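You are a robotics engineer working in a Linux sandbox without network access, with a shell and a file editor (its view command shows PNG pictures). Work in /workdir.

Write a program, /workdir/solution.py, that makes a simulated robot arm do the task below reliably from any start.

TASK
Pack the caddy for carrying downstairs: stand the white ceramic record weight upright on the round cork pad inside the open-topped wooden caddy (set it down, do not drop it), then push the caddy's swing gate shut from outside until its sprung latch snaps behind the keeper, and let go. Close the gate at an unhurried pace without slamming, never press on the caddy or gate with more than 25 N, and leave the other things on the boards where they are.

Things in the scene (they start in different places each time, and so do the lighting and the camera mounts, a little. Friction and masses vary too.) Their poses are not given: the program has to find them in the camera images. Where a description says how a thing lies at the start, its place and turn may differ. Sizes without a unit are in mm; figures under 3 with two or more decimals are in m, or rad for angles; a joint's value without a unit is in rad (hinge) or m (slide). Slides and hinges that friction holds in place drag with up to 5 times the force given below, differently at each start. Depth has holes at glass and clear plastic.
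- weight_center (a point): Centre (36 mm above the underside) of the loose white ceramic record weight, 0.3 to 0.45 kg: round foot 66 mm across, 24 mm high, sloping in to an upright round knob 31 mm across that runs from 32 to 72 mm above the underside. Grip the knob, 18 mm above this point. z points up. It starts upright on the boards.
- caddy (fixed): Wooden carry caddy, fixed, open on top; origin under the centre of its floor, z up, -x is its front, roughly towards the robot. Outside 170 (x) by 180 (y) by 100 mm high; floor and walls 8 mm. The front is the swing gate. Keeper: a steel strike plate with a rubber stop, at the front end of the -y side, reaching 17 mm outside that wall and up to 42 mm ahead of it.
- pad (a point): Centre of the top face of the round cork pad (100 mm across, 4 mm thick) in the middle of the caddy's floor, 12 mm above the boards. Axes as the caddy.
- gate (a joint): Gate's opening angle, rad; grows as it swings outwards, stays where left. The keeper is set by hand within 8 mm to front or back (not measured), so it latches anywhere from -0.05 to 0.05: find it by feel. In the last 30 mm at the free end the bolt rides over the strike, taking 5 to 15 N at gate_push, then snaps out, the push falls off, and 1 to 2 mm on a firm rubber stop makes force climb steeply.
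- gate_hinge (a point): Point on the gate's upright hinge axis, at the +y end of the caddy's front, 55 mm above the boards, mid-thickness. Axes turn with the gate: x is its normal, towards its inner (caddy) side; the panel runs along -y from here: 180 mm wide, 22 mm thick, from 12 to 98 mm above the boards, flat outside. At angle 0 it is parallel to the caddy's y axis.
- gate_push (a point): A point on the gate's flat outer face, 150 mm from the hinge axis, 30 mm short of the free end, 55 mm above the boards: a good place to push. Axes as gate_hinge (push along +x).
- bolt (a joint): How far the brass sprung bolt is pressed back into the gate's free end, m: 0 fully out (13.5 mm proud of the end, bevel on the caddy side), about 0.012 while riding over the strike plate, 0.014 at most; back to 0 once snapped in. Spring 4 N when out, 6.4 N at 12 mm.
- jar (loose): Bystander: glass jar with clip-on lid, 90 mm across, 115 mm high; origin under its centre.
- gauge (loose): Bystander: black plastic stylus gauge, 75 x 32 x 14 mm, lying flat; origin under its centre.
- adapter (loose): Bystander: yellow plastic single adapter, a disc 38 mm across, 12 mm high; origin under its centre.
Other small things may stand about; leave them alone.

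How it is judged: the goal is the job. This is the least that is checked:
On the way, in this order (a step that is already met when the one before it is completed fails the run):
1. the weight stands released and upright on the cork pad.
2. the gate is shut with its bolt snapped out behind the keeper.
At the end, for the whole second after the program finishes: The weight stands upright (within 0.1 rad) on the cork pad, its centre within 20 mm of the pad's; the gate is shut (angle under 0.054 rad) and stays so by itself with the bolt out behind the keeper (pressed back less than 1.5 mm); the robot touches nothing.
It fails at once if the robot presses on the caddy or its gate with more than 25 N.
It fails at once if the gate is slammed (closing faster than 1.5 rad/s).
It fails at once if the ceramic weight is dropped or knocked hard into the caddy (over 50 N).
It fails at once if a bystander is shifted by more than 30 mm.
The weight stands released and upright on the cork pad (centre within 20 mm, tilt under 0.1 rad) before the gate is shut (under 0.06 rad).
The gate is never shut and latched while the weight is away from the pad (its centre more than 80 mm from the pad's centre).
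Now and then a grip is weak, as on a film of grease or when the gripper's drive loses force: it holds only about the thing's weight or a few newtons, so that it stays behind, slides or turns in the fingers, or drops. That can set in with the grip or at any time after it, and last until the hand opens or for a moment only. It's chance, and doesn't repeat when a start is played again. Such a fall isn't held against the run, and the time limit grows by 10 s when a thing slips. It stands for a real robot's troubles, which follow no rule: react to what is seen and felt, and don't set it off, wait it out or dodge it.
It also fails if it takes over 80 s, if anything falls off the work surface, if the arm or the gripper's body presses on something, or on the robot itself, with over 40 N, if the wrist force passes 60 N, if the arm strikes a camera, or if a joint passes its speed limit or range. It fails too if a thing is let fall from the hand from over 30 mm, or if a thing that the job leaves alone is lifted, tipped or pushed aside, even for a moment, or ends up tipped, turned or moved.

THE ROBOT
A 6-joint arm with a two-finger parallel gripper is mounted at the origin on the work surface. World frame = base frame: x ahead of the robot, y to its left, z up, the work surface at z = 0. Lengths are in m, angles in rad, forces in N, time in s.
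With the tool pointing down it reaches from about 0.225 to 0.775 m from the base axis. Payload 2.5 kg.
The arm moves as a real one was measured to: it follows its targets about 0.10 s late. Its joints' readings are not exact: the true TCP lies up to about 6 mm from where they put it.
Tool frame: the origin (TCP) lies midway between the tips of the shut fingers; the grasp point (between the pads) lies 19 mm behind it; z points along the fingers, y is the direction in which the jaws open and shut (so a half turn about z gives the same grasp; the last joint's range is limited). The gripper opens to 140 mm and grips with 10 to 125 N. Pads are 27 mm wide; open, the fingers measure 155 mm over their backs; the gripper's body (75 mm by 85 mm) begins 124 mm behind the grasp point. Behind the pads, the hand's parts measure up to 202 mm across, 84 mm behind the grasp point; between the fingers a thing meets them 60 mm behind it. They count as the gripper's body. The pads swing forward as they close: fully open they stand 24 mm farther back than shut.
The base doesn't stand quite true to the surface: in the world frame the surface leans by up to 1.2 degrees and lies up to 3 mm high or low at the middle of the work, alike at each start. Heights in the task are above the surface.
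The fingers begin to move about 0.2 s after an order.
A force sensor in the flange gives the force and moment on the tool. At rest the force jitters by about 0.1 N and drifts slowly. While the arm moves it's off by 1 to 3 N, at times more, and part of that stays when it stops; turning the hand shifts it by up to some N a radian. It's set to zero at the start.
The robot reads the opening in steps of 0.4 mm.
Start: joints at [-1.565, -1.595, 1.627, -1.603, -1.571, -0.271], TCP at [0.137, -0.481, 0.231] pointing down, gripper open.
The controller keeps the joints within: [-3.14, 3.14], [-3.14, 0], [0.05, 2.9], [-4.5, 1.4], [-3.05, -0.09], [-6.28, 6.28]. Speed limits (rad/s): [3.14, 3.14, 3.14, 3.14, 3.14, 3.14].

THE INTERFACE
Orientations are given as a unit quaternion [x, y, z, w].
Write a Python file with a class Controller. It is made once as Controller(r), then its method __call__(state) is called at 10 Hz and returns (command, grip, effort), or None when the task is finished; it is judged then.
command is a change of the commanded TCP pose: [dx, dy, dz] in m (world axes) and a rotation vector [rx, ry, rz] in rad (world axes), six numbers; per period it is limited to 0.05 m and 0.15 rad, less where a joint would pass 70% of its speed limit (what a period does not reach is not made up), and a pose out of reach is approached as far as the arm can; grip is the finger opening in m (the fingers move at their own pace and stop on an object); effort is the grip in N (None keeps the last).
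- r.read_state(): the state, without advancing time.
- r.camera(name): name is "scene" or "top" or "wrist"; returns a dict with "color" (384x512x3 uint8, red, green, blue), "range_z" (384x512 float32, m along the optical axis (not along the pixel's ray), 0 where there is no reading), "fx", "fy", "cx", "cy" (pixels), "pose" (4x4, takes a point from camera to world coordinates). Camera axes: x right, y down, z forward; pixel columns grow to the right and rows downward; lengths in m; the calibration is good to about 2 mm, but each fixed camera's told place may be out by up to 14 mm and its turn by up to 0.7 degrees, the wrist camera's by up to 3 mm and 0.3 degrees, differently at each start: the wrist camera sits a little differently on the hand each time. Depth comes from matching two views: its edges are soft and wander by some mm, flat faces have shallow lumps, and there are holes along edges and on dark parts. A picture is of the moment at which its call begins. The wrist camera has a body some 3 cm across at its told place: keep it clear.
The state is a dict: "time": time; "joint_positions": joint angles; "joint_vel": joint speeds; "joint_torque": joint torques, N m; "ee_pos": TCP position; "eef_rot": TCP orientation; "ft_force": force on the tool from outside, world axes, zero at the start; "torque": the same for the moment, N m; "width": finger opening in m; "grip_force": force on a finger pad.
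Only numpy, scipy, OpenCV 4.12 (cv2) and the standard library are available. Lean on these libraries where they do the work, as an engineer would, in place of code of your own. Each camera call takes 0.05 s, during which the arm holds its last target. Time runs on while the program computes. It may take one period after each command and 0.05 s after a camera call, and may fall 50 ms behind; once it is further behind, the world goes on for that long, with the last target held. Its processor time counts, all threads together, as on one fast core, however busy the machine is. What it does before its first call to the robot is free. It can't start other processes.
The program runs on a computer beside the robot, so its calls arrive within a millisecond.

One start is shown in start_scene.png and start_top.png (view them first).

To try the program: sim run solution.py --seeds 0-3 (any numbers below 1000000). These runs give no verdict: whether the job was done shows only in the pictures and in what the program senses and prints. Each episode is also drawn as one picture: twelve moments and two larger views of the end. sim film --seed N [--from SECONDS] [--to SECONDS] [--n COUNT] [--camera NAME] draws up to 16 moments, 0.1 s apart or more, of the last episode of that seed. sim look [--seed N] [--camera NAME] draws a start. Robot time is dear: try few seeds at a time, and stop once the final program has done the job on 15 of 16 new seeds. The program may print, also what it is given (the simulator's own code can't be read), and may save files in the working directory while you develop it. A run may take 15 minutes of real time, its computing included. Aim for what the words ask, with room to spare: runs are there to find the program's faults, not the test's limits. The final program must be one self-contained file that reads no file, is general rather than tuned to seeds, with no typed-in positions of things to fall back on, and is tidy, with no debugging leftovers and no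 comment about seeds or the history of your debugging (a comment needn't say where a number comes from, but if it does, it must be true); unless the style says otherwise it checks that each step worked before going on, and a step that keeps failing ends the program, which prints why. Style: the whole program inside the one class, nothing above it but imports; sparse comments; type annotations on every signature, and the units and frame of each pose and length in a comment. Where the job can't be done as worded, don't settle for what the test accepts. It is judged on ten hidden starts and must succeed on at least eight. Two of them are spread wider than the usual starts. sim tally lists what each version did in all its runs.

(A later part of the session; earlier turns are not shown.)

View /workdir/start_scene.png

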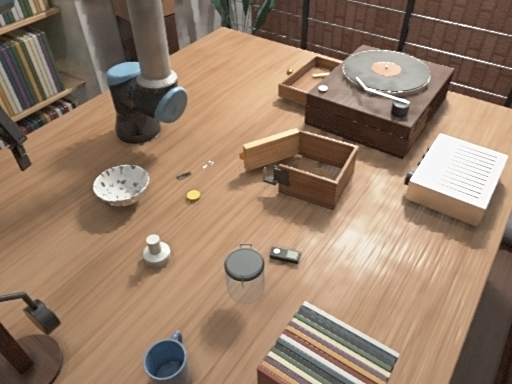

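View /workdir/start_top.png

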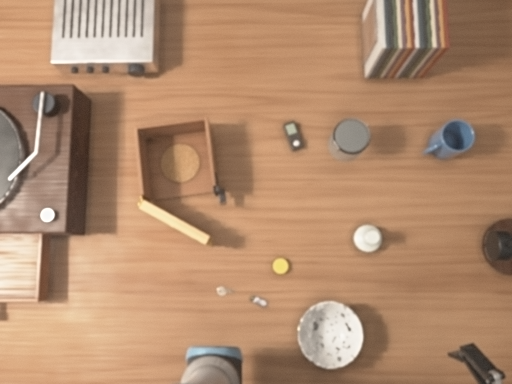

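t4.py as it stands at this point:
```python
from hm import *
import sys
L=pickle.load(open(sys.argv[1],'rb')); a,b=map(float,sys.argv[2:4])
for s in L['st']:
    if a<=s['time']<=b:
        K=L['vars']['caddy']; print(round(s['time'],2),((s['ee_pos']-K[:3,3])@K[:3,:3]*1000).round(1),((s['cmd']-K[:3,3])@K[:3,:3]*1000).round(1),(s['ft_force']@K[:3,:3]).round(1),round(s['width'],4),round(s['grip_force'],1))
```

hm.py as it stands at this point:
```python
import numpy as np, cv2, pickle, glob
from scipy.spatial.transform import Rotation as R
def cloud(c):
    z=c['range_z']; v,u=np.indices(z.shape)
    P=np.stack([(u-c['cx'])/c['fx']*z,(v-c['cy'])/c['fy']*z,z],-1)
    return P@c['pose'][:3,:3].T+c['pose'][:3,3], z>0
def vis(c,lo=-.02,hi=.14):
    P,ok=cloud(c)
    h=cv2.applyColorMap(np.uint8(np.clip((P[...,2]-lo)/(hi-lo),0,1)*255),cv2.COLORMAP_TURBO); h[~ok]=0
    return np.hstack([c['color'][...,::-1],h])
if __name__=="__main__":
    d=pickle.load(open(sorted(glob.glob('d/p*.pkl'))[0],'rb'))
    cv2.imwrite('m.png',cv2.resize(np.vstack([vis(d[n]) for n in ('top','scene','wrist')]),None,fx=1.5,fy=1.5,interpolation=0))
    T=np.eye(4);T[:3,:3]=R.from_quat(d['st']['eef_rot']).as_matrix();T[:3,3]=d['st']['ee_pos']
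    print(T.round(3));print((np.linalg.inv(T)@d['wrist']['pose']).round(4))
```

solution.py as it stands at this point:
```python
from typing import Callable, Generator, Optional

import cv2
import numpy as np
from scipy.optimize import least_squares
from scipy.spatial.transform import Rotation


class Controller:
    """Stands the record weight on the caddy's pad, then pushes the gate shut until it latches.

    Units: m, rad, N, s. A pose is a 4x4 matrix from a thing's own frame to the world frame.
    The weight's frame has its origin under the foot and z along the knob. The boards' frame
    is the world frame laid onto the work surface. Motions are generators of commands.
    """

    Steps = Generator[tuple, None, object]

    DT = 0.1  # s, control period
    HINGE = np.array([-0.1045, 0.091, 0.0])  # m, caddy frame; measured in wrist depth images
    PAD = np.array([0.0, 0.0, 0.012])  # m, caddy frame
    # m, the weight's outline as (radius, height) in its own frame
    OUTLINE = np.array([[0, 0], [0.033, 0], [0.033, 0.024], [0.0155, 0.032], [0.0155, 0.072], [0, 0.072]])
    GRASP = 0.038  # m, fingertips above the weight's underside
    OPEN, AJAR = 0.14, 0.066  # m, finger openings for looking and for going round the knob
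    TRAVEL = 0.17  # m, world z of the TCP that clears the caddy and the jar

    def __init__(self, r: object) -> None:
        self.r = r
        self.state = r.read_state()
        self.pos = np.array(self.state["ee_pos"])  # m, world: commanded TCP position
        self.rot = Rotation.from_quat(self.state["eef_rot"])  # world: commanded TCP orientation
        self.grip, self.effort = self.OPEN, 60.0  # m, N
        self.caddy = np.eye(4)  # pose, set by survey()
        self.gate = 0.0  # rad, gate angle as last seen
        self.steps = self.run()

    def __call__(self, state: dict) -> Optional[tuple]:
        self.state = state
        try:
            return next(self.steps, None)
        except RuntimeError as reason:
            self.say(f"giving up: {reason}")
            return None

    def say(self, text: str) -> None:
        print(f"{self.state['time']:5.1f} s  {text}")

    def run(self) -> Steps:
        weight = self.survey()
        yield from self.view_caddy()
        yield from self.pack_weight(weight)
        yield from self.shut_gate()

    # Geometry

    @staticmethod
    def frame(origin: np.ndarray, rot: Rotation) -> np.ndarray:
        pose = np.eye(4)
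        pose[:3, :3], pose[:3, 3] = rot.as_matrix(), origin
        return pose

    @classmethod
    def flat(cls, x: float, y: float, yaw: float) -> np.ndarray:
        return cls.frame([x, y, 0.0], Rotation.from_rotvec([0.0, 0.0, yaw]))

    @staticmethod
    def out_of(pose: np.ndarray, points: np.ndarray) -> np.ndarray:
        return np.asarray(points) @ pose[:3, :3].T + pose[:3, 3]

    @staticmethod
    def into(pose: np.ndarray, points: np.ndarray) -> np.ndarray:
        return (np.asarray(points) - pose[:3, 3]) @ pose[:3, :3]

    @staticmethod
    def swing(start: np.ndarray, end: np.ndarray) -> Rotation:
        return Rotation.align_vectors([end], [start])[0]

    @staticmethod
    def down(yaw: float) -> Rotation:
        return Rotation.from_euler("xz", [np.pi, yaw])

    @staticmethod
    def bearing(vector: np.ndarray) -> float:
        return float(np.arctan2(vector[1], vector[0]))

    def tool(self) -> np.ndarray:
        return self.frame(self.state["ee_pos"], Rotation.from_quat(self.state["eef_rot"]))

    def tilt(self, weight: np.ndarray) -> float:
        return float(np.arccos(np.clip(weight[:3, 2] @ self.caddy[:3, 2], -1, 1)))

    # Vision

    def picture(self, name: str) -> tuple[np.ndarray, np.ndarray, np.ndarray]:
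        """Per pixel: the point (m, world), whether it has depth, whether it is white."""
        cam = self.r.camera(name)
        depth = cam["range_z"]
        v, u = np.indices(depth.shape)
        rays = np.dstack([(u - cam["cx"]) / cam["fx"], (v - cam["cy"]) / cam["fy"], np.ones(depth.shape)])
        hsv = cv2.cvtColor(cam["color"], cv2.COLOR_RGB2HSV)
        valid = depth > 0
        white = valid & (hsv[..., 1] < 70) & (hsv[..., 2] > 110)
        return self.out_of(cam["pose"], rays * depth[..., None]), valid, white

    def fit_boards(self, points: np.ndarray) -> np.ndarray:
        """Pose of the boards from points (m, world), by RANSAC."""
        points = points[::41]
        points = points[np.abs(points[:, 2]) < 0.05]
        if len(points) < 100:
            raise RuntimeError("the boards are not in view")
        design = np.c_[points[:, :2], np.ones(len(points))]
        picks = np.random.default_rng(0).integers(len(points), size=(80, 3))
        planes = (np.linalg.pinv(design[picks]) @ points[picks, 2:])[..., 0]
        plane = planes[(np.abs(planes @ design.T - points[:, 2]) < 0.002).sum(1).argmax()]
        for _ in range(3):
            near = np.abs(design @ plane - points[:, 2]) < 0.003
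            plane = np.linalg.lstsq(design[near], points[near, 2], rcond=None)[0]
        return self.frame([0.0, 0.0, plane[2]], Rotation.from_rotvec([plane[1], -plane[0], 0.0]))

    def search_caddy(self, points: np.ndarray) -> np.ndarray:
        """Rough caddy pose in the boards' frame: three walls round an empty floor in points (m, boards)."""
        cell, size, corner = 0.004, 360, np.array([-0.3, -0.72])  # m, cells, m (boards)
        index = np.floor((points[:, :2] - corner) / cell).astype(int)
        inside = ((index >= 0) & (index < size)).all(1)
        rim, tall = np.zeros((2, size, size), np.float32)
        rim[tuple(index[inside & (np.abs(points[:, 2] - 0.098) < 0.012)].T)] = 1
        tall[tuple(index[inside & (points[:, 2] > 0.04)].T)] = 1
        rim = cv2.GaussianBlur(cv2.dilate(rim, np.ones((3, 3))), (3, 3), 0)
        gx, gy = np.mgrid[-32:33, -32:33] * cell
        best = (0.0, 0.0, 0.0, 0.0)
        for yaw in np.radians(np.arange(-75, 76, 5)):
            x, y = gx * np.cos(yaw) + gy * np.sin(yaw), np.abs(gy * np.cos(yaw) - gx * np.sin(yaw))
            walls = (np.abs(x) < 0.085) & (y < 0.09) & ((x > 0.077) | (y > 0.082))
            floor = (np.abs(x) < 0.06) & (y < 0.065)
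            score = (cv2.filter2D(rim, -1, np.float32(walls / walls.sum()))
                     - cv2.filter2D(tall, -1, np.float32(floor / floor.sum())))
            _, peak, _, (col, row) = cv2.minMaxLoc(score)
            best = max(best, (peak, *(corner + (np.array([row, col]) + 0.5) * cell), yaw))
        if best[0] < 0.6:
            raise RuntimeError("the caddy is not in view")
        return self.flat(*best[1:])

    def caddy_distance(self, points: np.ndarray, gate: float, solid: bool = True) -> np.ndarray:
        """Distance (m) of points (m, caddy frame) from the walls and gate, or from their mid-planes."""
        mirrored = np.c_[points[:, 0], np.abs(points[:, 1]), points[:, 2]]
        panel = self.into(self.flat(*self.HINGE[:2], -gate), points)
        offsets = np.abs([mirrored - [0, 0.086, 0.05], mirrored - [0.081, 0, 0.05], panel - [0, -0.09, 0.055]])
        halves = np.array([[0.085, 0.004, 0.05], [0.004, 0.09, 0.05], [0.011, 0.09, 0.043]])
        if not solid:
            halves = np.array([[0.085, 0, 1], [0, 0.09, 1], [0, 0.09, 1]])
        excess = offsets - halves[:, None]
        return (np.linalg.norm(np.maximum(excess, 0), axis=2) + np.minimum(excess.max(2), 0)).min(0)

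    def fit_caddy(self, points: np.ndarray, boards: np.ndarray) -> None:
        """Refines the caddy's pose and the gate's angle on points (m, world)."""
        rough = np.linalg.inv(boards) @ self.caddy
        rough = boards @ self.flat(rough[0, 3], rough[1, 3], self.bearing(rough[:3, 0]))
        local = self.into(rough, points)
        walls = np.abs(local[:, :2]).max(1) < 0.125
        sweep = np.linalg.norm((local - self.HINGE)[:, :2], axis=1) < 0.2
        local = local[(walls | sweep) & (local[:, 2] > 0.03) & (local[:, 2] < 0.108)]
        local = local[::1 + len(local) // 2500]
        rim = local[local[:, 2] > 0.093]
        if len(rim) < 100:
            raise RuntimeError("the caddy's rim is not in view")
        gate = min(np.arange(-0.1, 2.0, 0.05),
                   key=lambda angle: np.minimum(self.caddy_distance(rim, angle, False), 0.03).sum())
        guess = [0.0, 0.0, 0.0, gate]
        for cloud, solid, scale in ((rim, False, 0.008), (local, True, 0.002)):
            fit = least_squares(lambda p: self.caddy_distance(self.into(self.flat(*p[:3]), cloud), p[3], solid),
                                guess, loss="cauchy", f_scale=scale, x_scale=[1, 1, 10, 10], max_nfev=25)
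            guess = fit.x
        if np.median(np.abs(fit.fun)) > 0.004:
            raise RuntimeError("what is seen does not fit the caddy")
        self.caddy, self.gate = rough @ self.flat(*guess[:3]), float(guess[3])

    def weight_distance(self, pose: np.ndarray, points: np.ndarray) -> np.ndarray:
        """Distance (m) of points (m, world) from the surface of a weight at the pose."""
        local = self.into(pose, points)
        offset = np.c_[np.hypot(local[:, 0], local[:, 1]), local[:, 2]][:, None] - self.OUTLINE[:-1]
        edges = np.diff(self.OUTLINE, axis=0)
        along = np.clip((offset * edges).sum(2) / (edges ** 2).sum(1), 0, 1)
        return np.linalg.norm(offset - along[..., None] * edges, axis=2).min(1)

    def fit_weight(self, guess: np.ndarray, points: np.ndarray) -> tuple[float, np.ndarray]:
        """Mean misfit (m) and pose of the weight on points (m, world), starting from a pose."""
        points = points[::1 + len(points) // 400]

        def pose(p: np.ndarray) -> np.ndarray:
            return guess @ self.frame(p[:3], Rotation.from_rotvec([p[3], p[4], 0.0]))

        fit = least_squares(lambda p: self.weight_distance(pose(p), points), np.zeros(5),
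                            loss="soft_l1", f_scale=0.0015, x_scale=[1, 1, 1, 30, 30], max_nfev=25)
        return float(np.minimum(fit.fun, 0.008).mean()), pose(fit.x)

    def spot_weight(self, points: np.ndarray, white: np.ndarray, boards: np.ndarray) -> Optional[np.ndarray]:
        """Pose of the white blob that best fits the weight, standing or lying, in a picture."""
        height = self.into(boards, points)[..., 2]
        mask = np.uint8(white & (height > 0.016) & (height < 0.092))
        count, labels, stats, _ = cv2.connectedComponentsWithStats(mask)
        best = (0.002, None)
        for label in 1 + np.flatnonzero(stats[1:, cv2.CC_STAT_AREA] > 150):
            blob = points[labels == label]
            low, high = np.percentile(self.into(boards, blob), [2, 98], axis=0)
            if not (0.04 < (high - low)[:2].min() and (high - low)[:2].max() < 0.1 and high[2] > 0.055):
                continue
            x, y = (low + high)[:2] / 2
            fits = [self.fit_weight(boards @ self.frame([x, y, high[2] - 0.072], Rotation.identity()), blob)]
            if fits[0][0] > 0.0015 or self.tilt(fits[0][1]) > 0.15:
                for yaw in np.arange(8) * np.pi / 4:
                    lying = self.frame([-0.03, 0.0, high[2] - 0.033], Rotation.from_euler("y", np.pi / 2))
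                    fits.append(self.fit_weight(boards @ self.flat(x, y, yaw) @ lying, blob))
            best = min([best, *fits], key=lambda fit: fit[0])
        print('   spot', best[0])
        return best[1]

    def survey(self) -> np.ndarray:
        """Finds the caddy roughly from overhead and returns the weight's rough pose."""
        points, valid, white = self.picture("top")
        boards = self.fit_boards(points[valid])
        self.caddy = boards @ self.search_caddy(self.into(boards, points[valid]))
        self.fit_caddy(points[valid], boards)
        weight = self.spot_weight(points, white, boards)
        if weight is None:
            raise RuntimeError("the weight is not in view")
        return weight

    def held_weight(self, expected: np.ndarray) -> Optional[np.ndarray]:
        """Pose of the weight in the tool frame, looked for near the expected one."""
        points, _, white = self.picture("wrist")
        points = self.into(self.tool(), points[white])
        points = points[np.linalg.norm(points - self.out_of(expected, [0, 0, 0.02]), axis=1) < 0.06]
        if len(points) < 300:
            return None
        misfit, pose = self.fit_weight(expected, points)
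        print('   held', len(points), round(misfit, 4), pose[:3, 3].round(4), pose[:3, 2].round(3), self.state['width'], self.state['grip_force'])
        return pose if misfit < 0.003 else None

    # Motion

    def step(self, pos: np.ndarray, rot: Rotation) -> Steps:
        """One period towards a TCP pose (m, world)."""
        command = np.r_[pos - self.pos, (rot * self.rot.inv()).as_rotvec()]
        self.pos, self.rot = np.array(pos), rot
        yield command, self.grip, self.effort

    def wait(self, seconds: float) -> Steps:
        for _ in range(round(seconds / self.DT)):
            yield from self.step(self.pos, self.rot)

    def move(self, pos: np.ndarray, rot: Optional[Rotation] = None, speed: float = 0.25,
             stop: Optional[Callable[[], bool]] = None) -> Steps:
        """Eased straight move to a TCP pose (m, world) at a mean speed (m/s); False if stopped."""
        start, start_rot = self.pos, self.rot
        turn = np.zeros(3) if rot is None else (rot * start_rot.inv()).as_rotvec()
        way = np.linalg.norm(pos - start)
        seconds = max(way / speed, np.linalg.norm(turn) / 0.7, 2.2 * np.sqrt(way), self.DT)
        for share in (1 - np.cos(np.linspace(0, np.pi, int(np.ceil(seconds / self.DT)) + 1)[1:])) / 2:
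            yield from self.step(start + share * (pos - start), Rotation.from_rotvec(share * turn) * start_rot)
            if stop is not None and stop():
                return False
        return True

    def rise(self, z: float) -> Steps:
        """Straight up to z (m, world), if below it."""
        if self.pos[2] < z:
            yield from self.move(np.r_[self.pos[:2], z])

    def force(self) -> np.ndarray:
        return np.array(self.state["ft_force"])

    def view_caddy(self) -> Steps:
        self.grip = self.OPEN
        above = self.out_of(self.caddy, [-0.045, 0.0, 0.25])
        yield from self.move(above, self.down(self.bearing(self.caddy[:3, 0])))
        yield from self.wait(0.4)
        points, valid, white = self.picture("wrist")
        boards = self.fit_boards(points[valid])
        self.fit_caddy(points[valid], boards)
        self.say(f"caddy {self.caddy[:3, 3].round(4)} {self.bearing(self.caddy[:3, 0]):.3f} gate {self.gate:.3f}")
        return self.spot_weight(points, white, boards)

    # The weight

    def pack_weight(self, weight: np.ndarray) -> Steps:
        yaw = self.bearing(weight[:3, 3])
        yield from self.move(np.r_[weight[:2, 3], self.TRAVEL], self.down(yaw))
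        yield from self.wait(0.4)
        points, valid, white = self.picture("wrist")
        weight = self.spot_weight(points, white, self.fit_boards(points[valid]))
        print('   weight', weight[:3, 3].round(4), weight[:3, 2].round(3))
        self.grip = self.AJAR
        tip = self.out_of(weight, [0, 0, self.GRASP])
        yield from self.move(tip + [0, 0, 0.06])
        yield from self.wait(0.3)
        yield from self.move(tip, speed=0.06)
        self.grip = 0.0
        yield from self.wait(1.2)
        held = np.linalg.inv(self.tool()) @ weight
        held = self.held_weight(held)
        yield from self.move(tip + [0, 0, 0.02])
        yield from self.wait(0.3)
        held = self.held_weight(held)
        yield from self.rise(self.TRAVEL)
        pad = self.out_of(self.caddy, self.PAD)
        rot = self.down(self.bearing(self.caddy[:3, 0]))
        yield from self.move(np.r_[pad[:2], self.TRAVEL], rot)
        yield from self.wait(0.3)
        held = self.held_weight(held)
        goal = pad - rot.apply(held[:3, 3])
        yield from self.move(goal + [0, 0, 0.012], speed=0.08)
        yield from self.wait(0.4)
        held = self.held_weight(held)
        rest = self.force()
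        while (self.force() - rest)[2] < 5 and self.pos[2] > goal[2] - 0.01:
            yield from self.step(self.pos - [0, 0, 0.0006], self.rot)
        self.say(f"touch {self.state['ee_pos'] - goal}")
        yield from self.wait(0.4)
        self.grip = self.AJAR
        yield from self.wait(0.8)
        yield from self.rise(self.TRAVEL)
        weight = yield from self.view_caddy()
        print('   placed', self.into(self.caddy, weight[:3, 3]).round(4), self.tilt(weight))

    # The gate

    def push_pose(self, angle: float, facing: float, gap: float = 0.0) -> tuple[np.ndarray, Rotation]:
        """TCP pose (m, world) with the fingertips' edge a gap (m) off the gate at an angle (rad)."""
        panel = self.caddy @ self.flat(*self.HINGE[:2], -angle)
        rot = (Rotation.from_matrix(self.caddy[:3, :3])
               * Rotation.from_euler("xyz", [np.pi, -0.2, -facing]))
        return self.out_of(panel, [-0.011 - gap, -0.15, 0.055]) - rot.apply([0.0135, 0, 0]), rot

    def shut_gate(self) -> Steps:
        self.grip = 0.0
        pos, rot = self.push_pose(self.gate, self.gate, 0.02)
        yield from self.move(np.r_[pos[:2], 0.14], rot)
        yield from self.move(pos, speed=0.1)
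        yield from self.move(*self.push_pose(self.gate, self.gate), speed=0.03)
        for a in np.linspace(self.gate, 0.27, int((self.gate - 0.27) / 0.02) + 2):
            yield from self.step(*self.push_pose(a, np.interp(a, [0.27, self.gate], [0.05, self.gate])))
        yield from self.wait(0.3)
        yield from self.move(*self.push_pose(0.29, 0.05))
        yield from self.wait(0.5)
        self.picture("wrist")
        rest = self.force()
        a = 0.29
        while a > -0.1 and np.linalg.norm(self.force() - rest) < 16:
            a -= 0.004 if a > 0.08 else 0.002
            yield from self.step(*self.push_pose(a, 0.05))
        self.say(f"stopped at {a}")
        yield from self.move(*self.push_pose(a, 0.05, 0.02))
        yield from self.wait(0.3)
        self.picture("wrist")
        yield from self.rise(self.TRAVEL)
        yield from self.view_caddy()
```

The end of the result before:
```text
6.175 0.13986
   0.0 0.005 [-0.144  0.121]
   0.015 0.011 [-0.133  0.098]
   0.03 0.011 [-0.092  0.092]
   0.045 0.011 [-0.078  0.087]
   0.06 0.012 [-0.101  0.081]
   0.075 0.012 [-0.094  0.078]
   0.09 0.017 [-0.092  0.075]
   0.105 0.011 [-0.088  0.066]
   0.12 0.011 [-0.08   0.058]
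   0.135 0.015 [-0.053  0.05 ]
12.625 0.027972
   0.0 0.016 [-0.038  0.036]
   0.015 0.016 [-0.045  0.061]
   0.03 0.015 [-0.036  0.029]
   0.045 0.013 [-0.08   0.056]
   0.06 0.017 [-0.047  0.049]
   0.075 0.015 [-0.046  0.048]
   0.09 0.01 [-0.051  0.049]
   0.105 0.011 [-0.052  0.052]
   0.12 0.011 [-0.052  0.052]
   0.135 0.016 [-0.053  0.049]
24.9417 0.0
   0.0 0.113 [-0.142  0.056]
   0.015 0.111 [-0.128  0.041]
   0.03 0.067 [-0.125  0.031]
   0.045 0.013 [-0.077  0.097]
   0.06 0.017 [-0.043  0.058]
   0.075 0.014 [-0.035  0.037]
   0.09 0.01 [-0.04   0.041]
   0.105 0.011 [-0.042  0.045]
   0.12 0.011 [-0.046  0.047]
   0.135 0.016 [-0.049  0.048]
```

```bash
cd /workdir; cat > edit.py <<'E'
s=open('solution.py').read()
a=s.index("    def spot_weight"); head=s[:a]
head=head.replace('''        self.gate = 0.0  # rad, gate angle as last seen
''','''        self.gate = 0.0  # rad, gate angle as last seen
        self.clutter = np.empty((0, 3))  # m, world: what stands round the weight
''').replace('''        weight = self.survey()
        yield from self.view_caddy()
        yield from self.pack_weight(weight)
        yield from self.shut_gate()
''','''        weight = self.survey()
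        yield from self.view_caddy()
        yield from self.pack_weight(weight)
        yield from self.shut_gate()
        self.say("done")
''').replace('''        cam = self.r.camera(name)
''','''        self.state = self.r.read_state()
        cam = self.r.camera(name)
''').replace('''    # Vision
''','''    def on_pad(self, weight: Optional[np.ndarray]) -> bool:
        return (weight is not None and self.tilt(weight) < 0.07
                and np.linalg.norm(self.into(self.caddy, weight[:3, 3]) - self.PAD) < 0.012)

    # Vision
''')
tail='''    def spot_weight(self, points: np.ndarray, white: np.ndarray, boards: np.ndarray,
                    tolerance: float = 0.002) -> Optional[np.ndarray]:
        """Pose of the white blob that fits the weight, standing or lying, best and within a tolerance (m)."""
        height = self.into(boards, points)[..., 2]
        mask = white & (height > 0.016) & (height < 0.095)
        mask[mask] = self.caddy_distance(self.into(self.caddy, points[mask]), self.gate) > 0.004
        _, labels, stats, _ = cv2.connectedComponentsWithStats(np.uint8(mask))
        best = (tolerance, None)
        for label in 1 + np.flatnonzero(stats[1:, cv2.CC_STAT_AREA] > 150):
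            blob = points[labels == label]
            low, high = np.percentile(self.into(boards, blob), [2, 98], axis=0)
            if not (0.04 < (high - low)[:2].min() and (high - low)[:2].max() < 0.1 and high[2] > 0.055):
                continue
            x, y = (low + high)[:2] / 2
            fits = [self.fit_weight(boards @ self.frame([x, y, high[2] - 0.072], Rotation.identity()), blob)]
            if fits[0][0] > 0.7 * tolerance or self.tilt(fits[0][1]) > 0.3:
                lying = self.frame([-0.03, 0.0, high[2] - 0.033], Rotation.from_euler("y", np.pi / 2))
                fits += [self.fit_weight(boards @ self.flat(x, y, yaw) @ lying, blob)
                         for yaw in np.arange(8) * np.pi / 4]
            best = min([best, *fits], key=lambda fit: fit[0])
        return best[1]

    def survey(self) -> np.ndarray:
        """Finds the caddy roughly from overhead and returns the weight's rough pose."""
        points, valid, _ = self.picture("top")
        boards = self.fit_boards(points[valid])
        self.caddy = boards @ self.search_caddy(self.into(boards, points[valid]))
        self.fit_caddy(points[valid], boards)
        weight = self.weight_from_afar()
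        if weight is None:
            raise RuntimeError("the weight is not in view")
        return weight

    def weight_from_afar(self) -> Optional[np.ndarray]:
        for name in ("top", "scene"):
            points, valid, white = self.picture(name)
            weight = self.spot_weight(points, white, self.fit_boards(points[valid]), 0.0035)
            if weight is not None:
                return weight
        return None

    def weight_below(self) -> Optional[np.ndarray]:
        """The weight's pose as the wrist camera sees it; notes the clutter round it."""
        points, valid, white = self.picture("wrist")
        boards = self.fit_boards(points[valid])
        weight = self.spot_weight(points, white, boards)
        if weight is not None:
            points = points[valid][::7]
            height = self.into(boards, points)[:, 2]
            points = points[(height > 0.02) & (height < 0.14)]
            self.clutter = points[self.weight_distance(weight, points) > 0.015]
        return weight

    def held_weight(self, expected: np.ndarray) -> Optional[np.ndarray]:
        """Pose of the weight in the tool frame, looked for near the expected one; None if it is gone."""
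        if self.hand_empty():
            return None
        points, _, white = self.picture("wrist")
        points = self.into(self.tool(), points[white])
        fingers = (np.abs(points[:, 0]) < 0.02) & (np.abs(points[:, 1]) > 0.011) & (points[:, 2] < 0.002)
        near = np.linalg.norm(points - self.out_of(expected, [0, 0, 0.025]), axis=1) < 0.065
        points = points[near & ~fingers]
        if len(points) < 300:
            return None
        misfit, pose = self.fit_weight(expected, points)
        if misfit > 0.0015:
            lower = [self.frame([0, 0, drop], Rotation.identity()) @ expected for drop in (0.012, 0.024)]
            misfit, pose = min([(misfit, pose), *(self.fit_weight(guess, points) for guess in lower)],
                               key=lambda fit: fit[0])
        return pose if misfit < 0.004 else expected

    # Motion

    def step(self, pos: np.ndarray, rot: Rotation) -> Steps:
        """One period towards a TCP pose (m, world)."""
        command = np.r_[pos - self.pos, (rot * self.rot.inv()).as_rotvec()]
        self.pos, self.rot = np.array(pos), rot
        yield command, self.grip, self.effort

    def wait(self, seconds: float) -> Steps:
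        for _ in range(round(seconds / self.DT)):
            yield from self.step(self.pos, self.rot)

    def settle(self) -> Steps:
        """Waits in free space for the arm to stop, and takes over its pose if it fell short."""
        yield from self.wait(0.4)
        if np.linalg.norm(self.state["ee_pos"] - self.pos) > 0.003:
            yield from self.wait(0.4)
            self.pos, self.rot = np.array(self.state["ee_pos"]), Rotation.from_quat(self.state["eef_rot"])

    def move(self, pos: np.ndarray, rot: Optional[Rotation] = None, speed: float = 0.25,
             stop: Optional[Callable[[], bool]] = None) -> Steps:
        """Eased straight move to a TCP pose (m, world) at a mean speed (m/s); False if stopped."""
        start, start_rot = self.pos, self.rot
        turn = np.zeros(3) if rot is None else (rot * start_rot.inv()).as_rotvec()
        way = np.linalg.norm(pos - start)
        seconds = max(way / speed, np.linalg.norm(turn) / 0.7, 2.2 * np.sqrt(way), self.DT)
        for share in (1 - np.cos(np.linspace(0, np.pi, int(np.ceil(seconds / self.DT)) + 1)[1:])) / 2:
            yield from self.step(start + share * (pos - start), Rotation.from_rotvec(share * turn) * start_rot)
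            if stop is not None and stop():
                return False
        return True

    def rise(self, z: float) -> Steps:
        """Straight up to z (m, world), if below it."""
        if self.pos[2] < z:
            yield from self.move(np.r_[self.pos[:2], z])

    def approach(self, pos: np.ndarray) -> Steps:
        """Slow move to a TCP position (m, world) that should touch nothing; backs out and is False if it does."""
        start, rest = self.pos, self.force()
        if (yield from self.move(pos, speed=0.06, stop=lambda: np.linalg.norm(self.force() - rest) > 8)):
            return True
        self.say("touched something on the way in")
        yield from self.step(self.state["ee_pos"], self.rot)
        yield from self.move(start)
        return False

    def force(self) -> np.ndarray:
        return np.array(self.state["ft_force"])

    def hand_empty(self) -> bool:
        return self.state["width"] < 0.018

    def view_caddy(self) -> Steps:
        """Measures the caddy and its gate from above; returns the weight's pose if it is in view."""
        yield from self.rise(self.TRAVEL)
        self.grip = self.OPEN
        yield from self.move(self.out_of(self.caddy, [-0.045, 0.0, 0.25]), self.down(self.bearing(self.caddy[:3, 0])))
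        yield from self.settle()
        points, valid, white = self.picture("wrist")
        boards = self.fit_boards(points[valid])
        self.fit_caddy(points[valid], boards)
        return self.spot_weight(points, white, boards)

    # The weight

    def pack_weight(self, weight: np.ndarray) -> Steps:
        for _ in range(5):
            weight = yield from self.view_weight(weight)
            if self.on_pad(weight):
                yield from self.view_caddy()
                return
            if self.tilt(weight) > 0.6:
                raise RuntimeError("the weight has fallen over")
            placed = yield from self.transfer(weight)
            self.grip = self.AJAR
            yield from self.wait(0.7)
            yield from self.rise(self.TRAVEL)
            weight = self.frame(np.r_[self.pos[:2], 0.0], Rotation.identity())
            if placed and self.on_pad(seen := (yield from self.view_caddy())):
                offset = np.linalg.norm(self.into(self.caddy, seen[:3, 3])[:2])
                self.say(f"the weight stands {offset * 1000:.0f} mm from the pad's centre")
                return
        raise RuntimeError("the weight could not be stood on the pad")

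    def view_weight(self, rough: np.ndarray) -> Steps:
        """Returns the weight's pose at rest, seen from above; searches if it is not at the rough pose."""
        self.grip = self.OPEN
        for _ in range(4):
            yield from self.move(np.r_[rough[:2, 3], self.TRAVEL + 0.02], self.down(self.bearing(rough[:3, 3])))
            yield from self.settle()
            weight = self.weight_below()
            if weight is not None and np.linalg.norm(weight[:2, 3] - self.pos[:2]) < 0.06:
                yield from self.wait(0.2)
                again = self.weight_below()
                if again is not None and np.linalg.norm(again[:3, 3] - weight[:3, 3]) < 0.003:
                    return again
            rough = self.weight_from_afar() if weight is None else weight
            if rough is None:
                yield from self.move(*self.home)
                rough = self.weight_from_afar()
            if rough is None:
                break
        raise RuntimeError("the weight cannot be found at rest")

    def clearance(self, pos: np.ndarray, rot: Rotation) -> float:
        """Room (m, at most 0.03) between the clutter and the ajar hand at a TCP pose (m, world)."""
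        local = self.into(self.frame(pos, rot), self.clutter)
        # m, tool frame: the fingers, their links and the body as (centre z, half sizes)
        boxes = ((-0.025, [0.015, self.AJAR / 2 + 0.012, 0.025]), (-0.1, [0.02, self.AJAR / 2 + 0.035, 0.05]),
                 (-0.2, [0.09, 0.045, 0.06]))
        return min(np.linalg.norm(np.maximum(np.abs(local - [0, 0, z]) - half, 0), axis=1).min(initial=0.03)
                   for z, half in boxes)

    def grasp(self, tip: np.ndarray, rot: Rotation) -> Steps:
        """Shuts the fingers on the knob at a TCP pose (m, world); False if they do not find it."""
        self.grip = self.AJAR
        ready = tip - rot.apply([0, 0, 0.06])
        if self.clearance(tip, rot) < 0.03 or (rot * self.rot.inv()).magnitude() > 0.1:
            yield from self.move(np.r_[ready[:2], self.pos[2]], rot)
        yield from self.move(ready, rot)
        yield from self.wait(0.2)
        if not (yield from self.approach(tip)):
            return False
        self.grip = 0.0
        yield from self.wait(1.2)
        return 0.02 < self.state["width"] < 0.04

    def transfer(self, weight: np.ndarray) -> Steps:
        """Takes the standing weight to the pad; False if it was lost or put back on the way."""
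        tip = self.out_of(weight, [0, 0, self.GRASP])
        lean = self.swing([0, 0, 1], weight[:3, 2])
        turns = np.linspace(-np.pi / 2, np.pi / 2, 13)
        rots = [lean * self.down(self.bearing(tip) + turn) for turn in turns]
        rot = rots[np.argmax([self.clearance(tip, rot) - 0.002 * abs(turn) for rot, turn in zip(rots, turns)])]
        if not (yield from self.grasp(tip, rot)):
            self.say("missed the knob")
            return False
        held = np.linalg.inv(self.tool()) @ weight
        for z in (tip[2] + 0.015, self.TRAVEL):
            yield from self.rise(z)
            yield from self.wait(0.2)
            seen = self.held_weight(held)
            if seen is None:
                self.say("the weight slipped out on the way up")
                return False
            if abs(seen[2, 3] - held[2, 3]) > 0.005:
                self.say("the weight is sliding in the fingers: putting it back")
                yield from self.set_down(weight[:3, 3], seen)
                return False
        pad = self.out_of(self.caddy, self.PAD)
        rot = self.down(self.bearing(self.caddy[:3, 0]))
        if not (yield from self.move(np.r_[pad[:2], self.TRAVEL], rot, stop=self.hand_empty)):
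            self.say("the weight slipped out on the way over")
            return False
        yield from self.wait(0.3)
        return (yield from self.set_down(pad, seen))

    def set_down(self, spot: np.ndarray, held: np.ndarray) -> Steps:
        """Lowers the held weight (pose in the tool frame) onto a spot (m, world), watching it all the way."""
        readings, touching, creep = [self.force()], False, 0.0
        while not touching and creep < 0.012:
            held = self.held_weight(held)
            if held is None:
                self.say("the weight slipped out on the way down")
                return False
            weight = self.frame(self.pos, self.rot) @ held
            error, tilt = spot - weight[:3, 3], self.tilt(weight)
            gap = -error[2] - 0.033 * np.sin(tilt)
            drop = np.clip(0.35 * (gap - 0.003), 0.0006, 0.016)
            shift, rot = np.zeros(2), self.rot
            if gap > 0.006:
                shift = np.clip(0.4 * error[:2], -0.005, 0.005)
                readings.append(self.force())
                if tilt > 0.06:
                    righting = self.swing(weight[:3, 2], self.caddy[:3, 2]).as_rotvec()
                    rot = Rotation.from_rotvec(righting * min(0.4, 0.06 / tilt)) * rot
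            else:
                creep += drop
            yield from self.step(self.pos + np.r_[shift, -drop], rot)
            load = self.force() - np.median(readings[-5:], axis=0)
            touching = load[2] > (4.0 if gap < 0.006 else 9.0) or np.linalg.norm(load) > 14
        yield from self.step(self.state["ee_pos"], self.rot)
        yield from self.wait(0.2)
        return True

    # The gate

    def shut_gate(self) -> Steps:
        for _ in range(3):
            pushed_to = yield from self.push_gate()
            weight = yield from self.view_caddy()
            if pushed_to is not None and self.gate < min(pushed_to + 0.07, 0.08):
                self.say(f"the gate is latched at {self.gate:.3f} rad")
                if not self.on_pad(weight):
                    raise RuntimeError("the weight is no longer seen on the pad")
                return
            self.say(f"no latch felt, or the gate sprang back: it stands at {self.gate:.3f} rad")
        raise RuntimeError("the gate does not latch")

    def push_pose(self, angle: float, facing: float, gap: float = 0.0) -> tuple[np.ndarray, Rotation]:
        """TCP pose (m, world) a gap (m) off the gate at an angle, the hand square to another (rad)."""
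        panel = self.caddy @ self.flat(*self.HINGE[:2], -angle)
        # The hand leans back so that only the edge of the shut fingertips touches.
        rot = Rotation.from_matrix(self.caddy[:3, :3]) * Rotation.from_euler("xyz", [np.pi, -0.2, -facing])
        return self.out_of(panel, [-0.011 - gap, -0.15, 0.055]) - rot.apply([0.0135, 0, 0]), rot

    def push_gate(self) -> Steps:
        """Pushes the gate shut and lets go; returns the angle (rad) at its stop, None if no latch was felt."""
        free, square = 0.27, 0.05  # rad: gate angle still clear of the strike; the hand's facing from there on
        self.grip = 0.0
        angle = self.gate + 0.12
        pos, rot = self.push_pose(angle, max(self.gate, square))
        yield from self.move(pos + [0, 0, 0.08], rot)
        yield from self.settle()
        if not (yield from self.approach(pos)):
            return None
        start, rest = angle, self.force()
        while angle > free and np.linalg.norm(self.force() - rest) < 14:
            angle -= 0.02
            facing = np.interp(angle, [free, start], [square, max(self.gate, square)])
            yield from self.step(*self.push_pose(angle, facing))
        blocked = angle > free
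        # Turning the hand shifts the force reading, so the zero is taken afresh, clear of the gate.
        yield from self.wait(0.2)
        angle += 0.02
        yield from self.move(self.push_pose(angle, facing if blocked else square)[0])
        yield from self.wait(0.4)
        stop = None if blocked else (yield from self.feel_latch(angle, square))
        yield from self.move(self.pos - self.rot.apply([0.02, 0, 0]))
        return stop

    def feel_latch(self, angle: float, facing: float) -> Steps:
        """Pushes on from an angle (rad) through the bolt's ride and snap to the stop; returns its angle or None."""
        rest, axes = self.force(), self.caddy[:3, :3]
        give = np.zeros(3)  # m, caddy frame: yields to friction along the gate's face
        peak, trough = 0.0, None  # N, highest push before the snap, lowest after it
        while angle > -0.13:
            angle -= 0.005 if angle > 0.09 and trough is None else 0.002
            pos, rot = self.push_pose(angle, facing)
            yield from self.step(pos + axes @ give, rot)
            load = (self.force() - rest) @ axes
            push = -load[0]
            if trough is None:
                peak = max(peak, push)
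                if peak > 4.0 and push < min(peak - 2.5, 0.6 * peak):
                    trough = push
            else:
                trough = min(trough, push)
                if push > trough + 7.0:
                    self.say(f"the bolt rode at {peak:.1f} N, snapped, and the stop is reached")
                    return angle
            if np.linalg.norm(load) > 18.5:
                return None
            if push > 3.0:
                give[1:] = np.clip(give[1:] + 1e-5 * load[1:], -0.003, 0.003)
        return None
'''
head=head.replace('''        self.grip, self.effort =''','''        self.home = (self.pos, self.rot)  # out of the fixed cameras' way
        self.grip, self.effort =''')
open('solution.py','w').write(head+tail)
E
python3 edit.py; cat solution.py tail.py > dev.py; mv d/r*.pkl d/old; sim run dev.py --seeds 2-7
```

```text
seed 2: ran (36.99 s, 0.74 s of it while the program computed)
  peaks (forces smoothed over 0.04 s; joint_speed as a share of its limit): {'wrist_N': 11.59, 'joint_speed': 0.42}
  printed:
     18.0 s  the weight stands 1 mm from the pad's centre
     33.0 s  the bolt rode at 9.3 N, snapped, and the stop is reached
     35.5 s  the gate is latched at -0.002 rad
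     35.5 s  done
    /workdir/d/r1799215062.523172.pkl
seed 3: ran (36.58 s, 1.03 s of it while the program computed)
  peaks (forces smoothed over 0.04 s; joint_speed as a share of its limit): {'wrist_N': 11.7, 'joint_speed': 0.4}
  printed:
     19.8 s  the weight stands 2 mm from the pad's centre
     32.6 s  the bolt rode at 9.2 N, snapped, and the stop is reached
     35.1 s  the gate is latched at 0.043 rad
     35.1 s  done
    /workdir/d/r1799215062.523116.pkl
seed 4: ran (38.48 s, 1.02 s of it while the program computed)
  peaks (forces smoothed over 0.04 s; joint_speed as a share of its limit): {'wrist_N': 9.65, 'joint_speed': 0.4}
  printed:
     19.2 s  the weight stands 2 mm from the pad's centre
     34.5 s  the bolt rode at 9.3 N, snapped, and the stop is reached
     37.0 s  the gate is latched at -0.002 rad
     37.0 s  done
    /workdir/d/r1799215062.523227.pkl
seed 5: ran (33.61 s, 0.96 s of it while the program computed)
  peaks (forces smoothed over 0.04 s; joint_speed as a share of its limit): {'wrist_N': 11.2, 'joint_speed': 0.39}
  printed:
     18.9 s  the weight stands 1 mm from the pad's centre
     29.6 s  the bolt rode at 9.1 N, snapped, and the stop is reached
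     32.1 s  the gate is latched at 0.047 rad
     32.1 s  done
    /workdir/d/r1799215062.523082.pkl
seed 6: ran (40.76 s, 0.91 s of it while the program computed)
  peaks (forces smoothed over 0.04 s; joint_speed as a share of its limit): {'wrist_N': 8.82, 'joint_speed': 0.38}
  printed:
     19.8 s  the weight stands 2 mm from the pad's centre
     36.8 s  the bolt rode at 9.8 N, snapped, and the stop is reached
     39.3 s  the gate is latched at -0.035 rad
     39.3 s  done
    /workdir/d/r1799215116.426332.pkl
seed 7: ran (39.18 s, 1.18 s of it while the program computed)
  peaks (forces smoothed over 0.04 s; joint_speed as a share of its limit): {'wrist_N': 12.22, 'joint_speed': 0.4}
  printed:
     20.8 s  the weight stands 2 mm from the pad's centre
     35.2 s  the bolt rode at 9.9 N, snapped, and the stop is reached
     37.7 s  the gate is latched at 0.022 rad
     37.7 s  done
    /workdir/d/r1799215117.120842.pkl
seed 2 drawn, picture: /workdir/pics/film_19_2.png
seed 3 drawn, picture: /workdir/pics/film_19_3.png
seed 4 drawn, picture: /workdir/pics/film_19_4.png
seed 5 drawn, picture: /workdir/pics/film_19_5.png
seed 6 drawn, picture: /workdir/pics/film_19_6.png
seed 7 drawn, picture: /workdir/pics/film_19_7.png
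6 run
```

```bash
cd /workdir; python3 t4.py d/r1799215062.523082.pkl 12.5 17; echo;python3 t4.py d/r1799215062.523082.pkl 26.5 30.4; python3 -c "
from hm import *
v=[]
for f in sorted(glob.glob('d/r*.pkl')):
  L=pickle.load(open(f,'rb')); v.append(cv2.resize(L['cams'][-1][2]['color'][20:260,140:420,::-1],None,fx=2.2,fy=2.2,interpolation=cv2.INTER_CUBIC))
cv2.imwrite('m.png',np.vstack([np.hstack(v[i:i+3]) for i in range(0,len(v),3)]))"
```

View /workdir/m.png

```text
12.57 [ -7.8 -15.  172.7] [  0.4  -1.9 173.3] [-1.9 -2.9 -4.1] 0.028 58.8
12.68 [ -2.3  -5.7 172.8] [  0.4  -1.9 173.3] [-1.4 -3.1 -4.3] 0.028 58.8
12.78 [ -0.2  -2.3 172.8] [  0.4  -1.9 173.3] [-2.  -3.3 -3.6] 0.028 58.8
12.88 [ 1.000e-01 -1.800e+00  1.728e+02] [  0.4  -1.9 173.3] [-2.4 -3.5 -4. ] 0.028 58.8
12.97 [  0.2  -1.8 172.9] [  0.4  -1.7 157.3] [-2.2 -3.7 -4. ] 0.028 58.8
13.12 [  0.7  -1.8 169.2] [  0.3  -1.4 141.3] [-2.  -3.1 -2. ] 0.028 58.8
13.28 [  0.3  -1.6 153.6] [  0.2  -1.2 125.3] [-1.9 -3.6 -2.5] 0.028 58.8
13.43 [  0.2  -1.4 137.6] [ 1.000e-01 -1.000e+00  1.093e+02] [-1.4 -3.9 -1.7] 0.028 58.8
13.57 [ 1.000e-01 -1.200e+00  1.216e+02] [-0.  -0.8 93.3] [-2.4 -3.5 -1.6] 0.028 58.8
13.72 [  0.   -1.  105.6] [-0.  -0.7 79.6] [-1.1 -3.7 -2. ] 0.028 58.8
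13.88 [-0.2 -0.8 90.1] [-0.  -0.5 70.6] [-2.1 -4.1 -2.3] 0.028 58.8
14.03 [-0.3 -0.6 77.4] [ 0.  -0.3 64.7] [-1.8 -3.5 -3.3] 0.028 58.8
14.18 [-0.4 -0.4 69. ] [ 0.  -0.3 60.9] [-2.2 -2.7 -3.2] 0.028 58.8
14.32 [-0.3 -0.3 63.5] [ 0.1 -0.4 58.4] [-1.7 -3.5 -3.5] 0.028 58.8
14.47 [-0.3 -0.3 60. ] [ 0.1 -0.4 56.8] [-1.9 -3.7 -3.6] 0.028 58.8
14.62 [-0.3 -0.4 57.7] [ 0.1 -0.4 55.8] [-1.8 -3.1 -3.6] 0.028 58.8
14.78 [-0.3 -0.3 56.2] [ 0.1 -0.4 55.1] [-2.2 -3.7 -3.4] 0.028 58.8
14.93 [-0.3 -0.3 55.2] [ 0.1 -0.3 54.5] [-2.  -3.7 -3.2] 0.028 58.8
15.07 [-0.3 -0.3 54.5] [ 0.1 -0.3 53.9] [-2.2 -3.4 -3.2] 0.028 58.8
15.22 [-0.3 -0.3 53.9] [ 0.1 -0.3 53.3] [-2.4 -3.6 -3.2] 0.028 58.8
15.38 [-0.3 -0.3 53.3] [ 0.1 -0.3 52.7] [-2.  -3.4 -3.8] 0.028 58.8
15.53 [-0.3 -0.3 52.7] [ 0.1 -0.3 52.1] [-2.3 -3.3 -3.8] 0.028 58.8
15.68 [-0.3 -0.3 52.1] [ 0.1 -0.3 51.5] [-2.  -3.7 -3.7] 0.028 58.8
15.82 [-0.3 -0.3 51.5] [ 0.1 -0.3 50.9] [-1.9 -3.6 -3.6] 0.028 58.8
15.97 [-0.1 -0.3 51.2] [-0.1 -0.3 51.2] [-3.7 -3.   2.2] 0.028 59.3
16.07 [-0.1 -0.3 51.2] [-0.1 -0.3 51.2] [-3.9 -3.   2.9] 0.028 59.5
16.18 [-0.1 -0.3 51.2] [-0.1 -0.3 51.2] [-2.9 -3.3  0.5] 0.028 59.2
16.27 [-0.2 -0.3 51.2] [-0.1 -0.3 51.2] [-2.6 -3.3  0.5] 0.028 59.2
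16.38 [-0.2 -0.3 51.2] [-0.1 -0.3 51.2] [-2.8 -3.2  0.6] 0.028 59.2
16.48 [-0.2 -0.3 51.2] [-0.1 -0.3 51.2] [-2.7 -3.4  0.5] 0.028 59.2
16.57 [-0.2 -0.3 51.2] [-0.1 -0.3 51.2] [-1.8 -3.3  0.2] 0.0503 0.0
16.68 [-0.1 -0.3 51.2] [-0.1 -0.3 51.2] [-2.2 -3.3  0.2] 0.0658 0.0
16.77 [-0.1 -0.3 51.2] [-0.1 -0.3 51.2] [-2.  -3.2  0.2] 0.0662 0.0
16.88 [-0.1 -0.3 51.2] [-0.1 -0.3 51.2] [-2.  -3.2  0.3] 0.0662 0.0
16.98 [-0.1 -0.3 51.2] [-0.1 -0.3 55.8] [-2.2 -3.4  0.3] 0.0662 0.0

26.51 [-150.6  -54.8   52.3] [-148.8  -55.2   52.5] [-9.4 -1.6  2.9] -0.0 2.9
26.61 [-149.9  -54.9   52.3] [-148.1  -55.3   52.6] [-9.3 -1.5  2.9] -0.0 2.9
26.71 [-149.2  -55.1   52.3] [-147.4  -55.5   52.6] [-9.8 -1.9  2.8] -0.0 3.0
26.81 [-148.5  -55.2   52.3] [-146.6  -55.6   52.7] [-10.3  -1.9   2.7] -0.0 3.1
26.91 [-147.8  -55.4   52.4] [-145.9  -55.7   52.7] [-10.1  -1.7   2.6] -0.0 3.2
27.01 [-147.1  -55.5   52.4] [-145.2  -55.9   52.7] [-10.1  -1.8   2.3] -0.0 3.3
27.11 [-146.4  -55.7   52.4] [-144.4  -56.    52.8] [-9.9 -2.2  2.4] -0.0 3.4
27.21 [-145.7  -55.8   52.4] [-143.7  -56.1   52.8] [-10.5  -1.9   2.5] -0.0 3.5
27.31 [-145.   -55.9   52.4] [-142.9  -56.2   52.8] [-10.8  -2.2   2.3] -0.0 3.6
27.41 [-144.2  -56.    52.4] [-142.2  -56.3   52.9] [-10.9  -2.5   2.3] -0.0 3.7
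27.51 [-143.5  -56.1   52.4] [-141.9  -56.4   52.9] [-11.3  -2.4   2.4] -0.0 3.8
27.61 [-142.9  -56.2   52.4] [-141.6  -56.4   52.9] [-11.2  -2.5   2. ] -0.0 3.8
27.71 [-142.6  -56.3   52.5] [-141.3  -56.5   52.9] [-11.6  -2.5   1.9] -0.0 3.9
27.81 [-142.3  -56.3   52.5] [-141.   -56.5   53. ] [-11.6  -2.7   1.6] -0.0 3.9
27.91 [-142.1  -56.4   52.5] [-140.7  -56.6   53. ] [-11.8  -2.8   1.6] -0.0 4.0
28.01 [-141.8  -56.4   52.5] [-140.4  -56.6   53. ] [-11.8  -2.9   1.7] -0.0 4.0
28.11 [-141.5  -56.5   52.5] [-140.1  -56.6   53. ] [-11.8  -2.8   1.4] -0.0 4.0
28.21 [-141.2  -56.5   52.5] [-139.8  -56.7   53.1] [-12.1  -2.7   1.3] -0.0 4.1
28.31 [-141.   -56.6   52.5] [-139.5  -56.7   53.1] [-11.8  -2.8   1. ] -0.0 4.1
28.41 [-140.7  -56.6   52.5] [-139.2  -56.8   53.1] [-12.   -2.9   1.2] -0.0 4.2
28.51 [-140.4  -56.6   52.5] [-138.9  -56.8   53.1] [-12.3  -3.    1.3] -0.0 4.2
28.61 [-140.   -56.7   52.6] [-138.6  -56.8   53.1] [-5.  -3.  -0.7] -0.0 1.1
28.71 [-139.4  -56.7   52.7] [-138.3  -56.9   53.1] [-6.7 -3.2 -2.6] -0.0 1.4
28.81 [-139.1  -56.8   52.7] [-138.   -56.9   53.1] [-6.7 -3.2 -2.3] -0.0 1.4
28.91 [-138.8  -56.8   52.7] [-137.7  -57.    53.1] [-6.6 -3.3 -2.5] -0.0 1.4
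29.01 [-138.5  -56.9   52.7] [-137.4  -57.    53.1] [-6.1 -3.1 -2.7] -0.0 1.2
29.11 [-138.2  -56.9   52.7] [-137.1  -57.    53.1] [-6.3 -3.4 -2.7] -0.0 1.2
29.21 [-137.5  -57.    53. ] [-136.8  -57.1   53.1] [-4.  -2.9 -1.3] -0.0 0.3
29.31 [-137.2  -57.    53. ] [-136.5  -57.1   53.1] [-4.8 -3.  -1.1] -0.0 0.5
29.41 [-137.1  -57.    52.9] [-136.2  -57.1   53.1] [-6.8 -2.7  0.4] -0.0 1.6
29.51 [-136.9  -57.1   52.9] [-135.9  -57.2   53.1] [-9.7 -2.2  2.7] 0.0 3.0
29.61 [-136.8  -57.1   52.8] [-138.8  -57.    52.5] [-13.3  -2.3   5.3] 0.0 4.6
29.71 [-137.1  -57.1   52.8] [-145.7  -56.7   51.1] [-6.3 -2.7  1.4] 0.0 1.3
29.81 [-140.2  -57.    52.3] [-152.7  -56.3   49.7] [-3.3 -3.  -0.9] 0.0 0.0
29.91 [-146.6  -56.6   50.9] [-155.5  -56.2   49.1] [-3.1 -3.6  0. ] 0.0 0.0
30.01 [-152.4  -56.3   49.8] [-155.5  -56.2   53.9] [-2.8 -3.2 -0.6] 0.0 0.0
30.11 [-155.2  -56.1   50.4] [-155.5  -56.4   67.3] [-3.5 -2.5 -1.3] 0.0 0.0
30.21 [-155.7  -56.2   56.4] [-155.4  -56.6   87.4] [-3.4 -2.8 -1.9] 0.0 0.0
30.31 [-155.6  -56.4   70.3] [-155.4  -56.9  111.1] [-3.  -3.2 -1.8] 0.0 0.0
```

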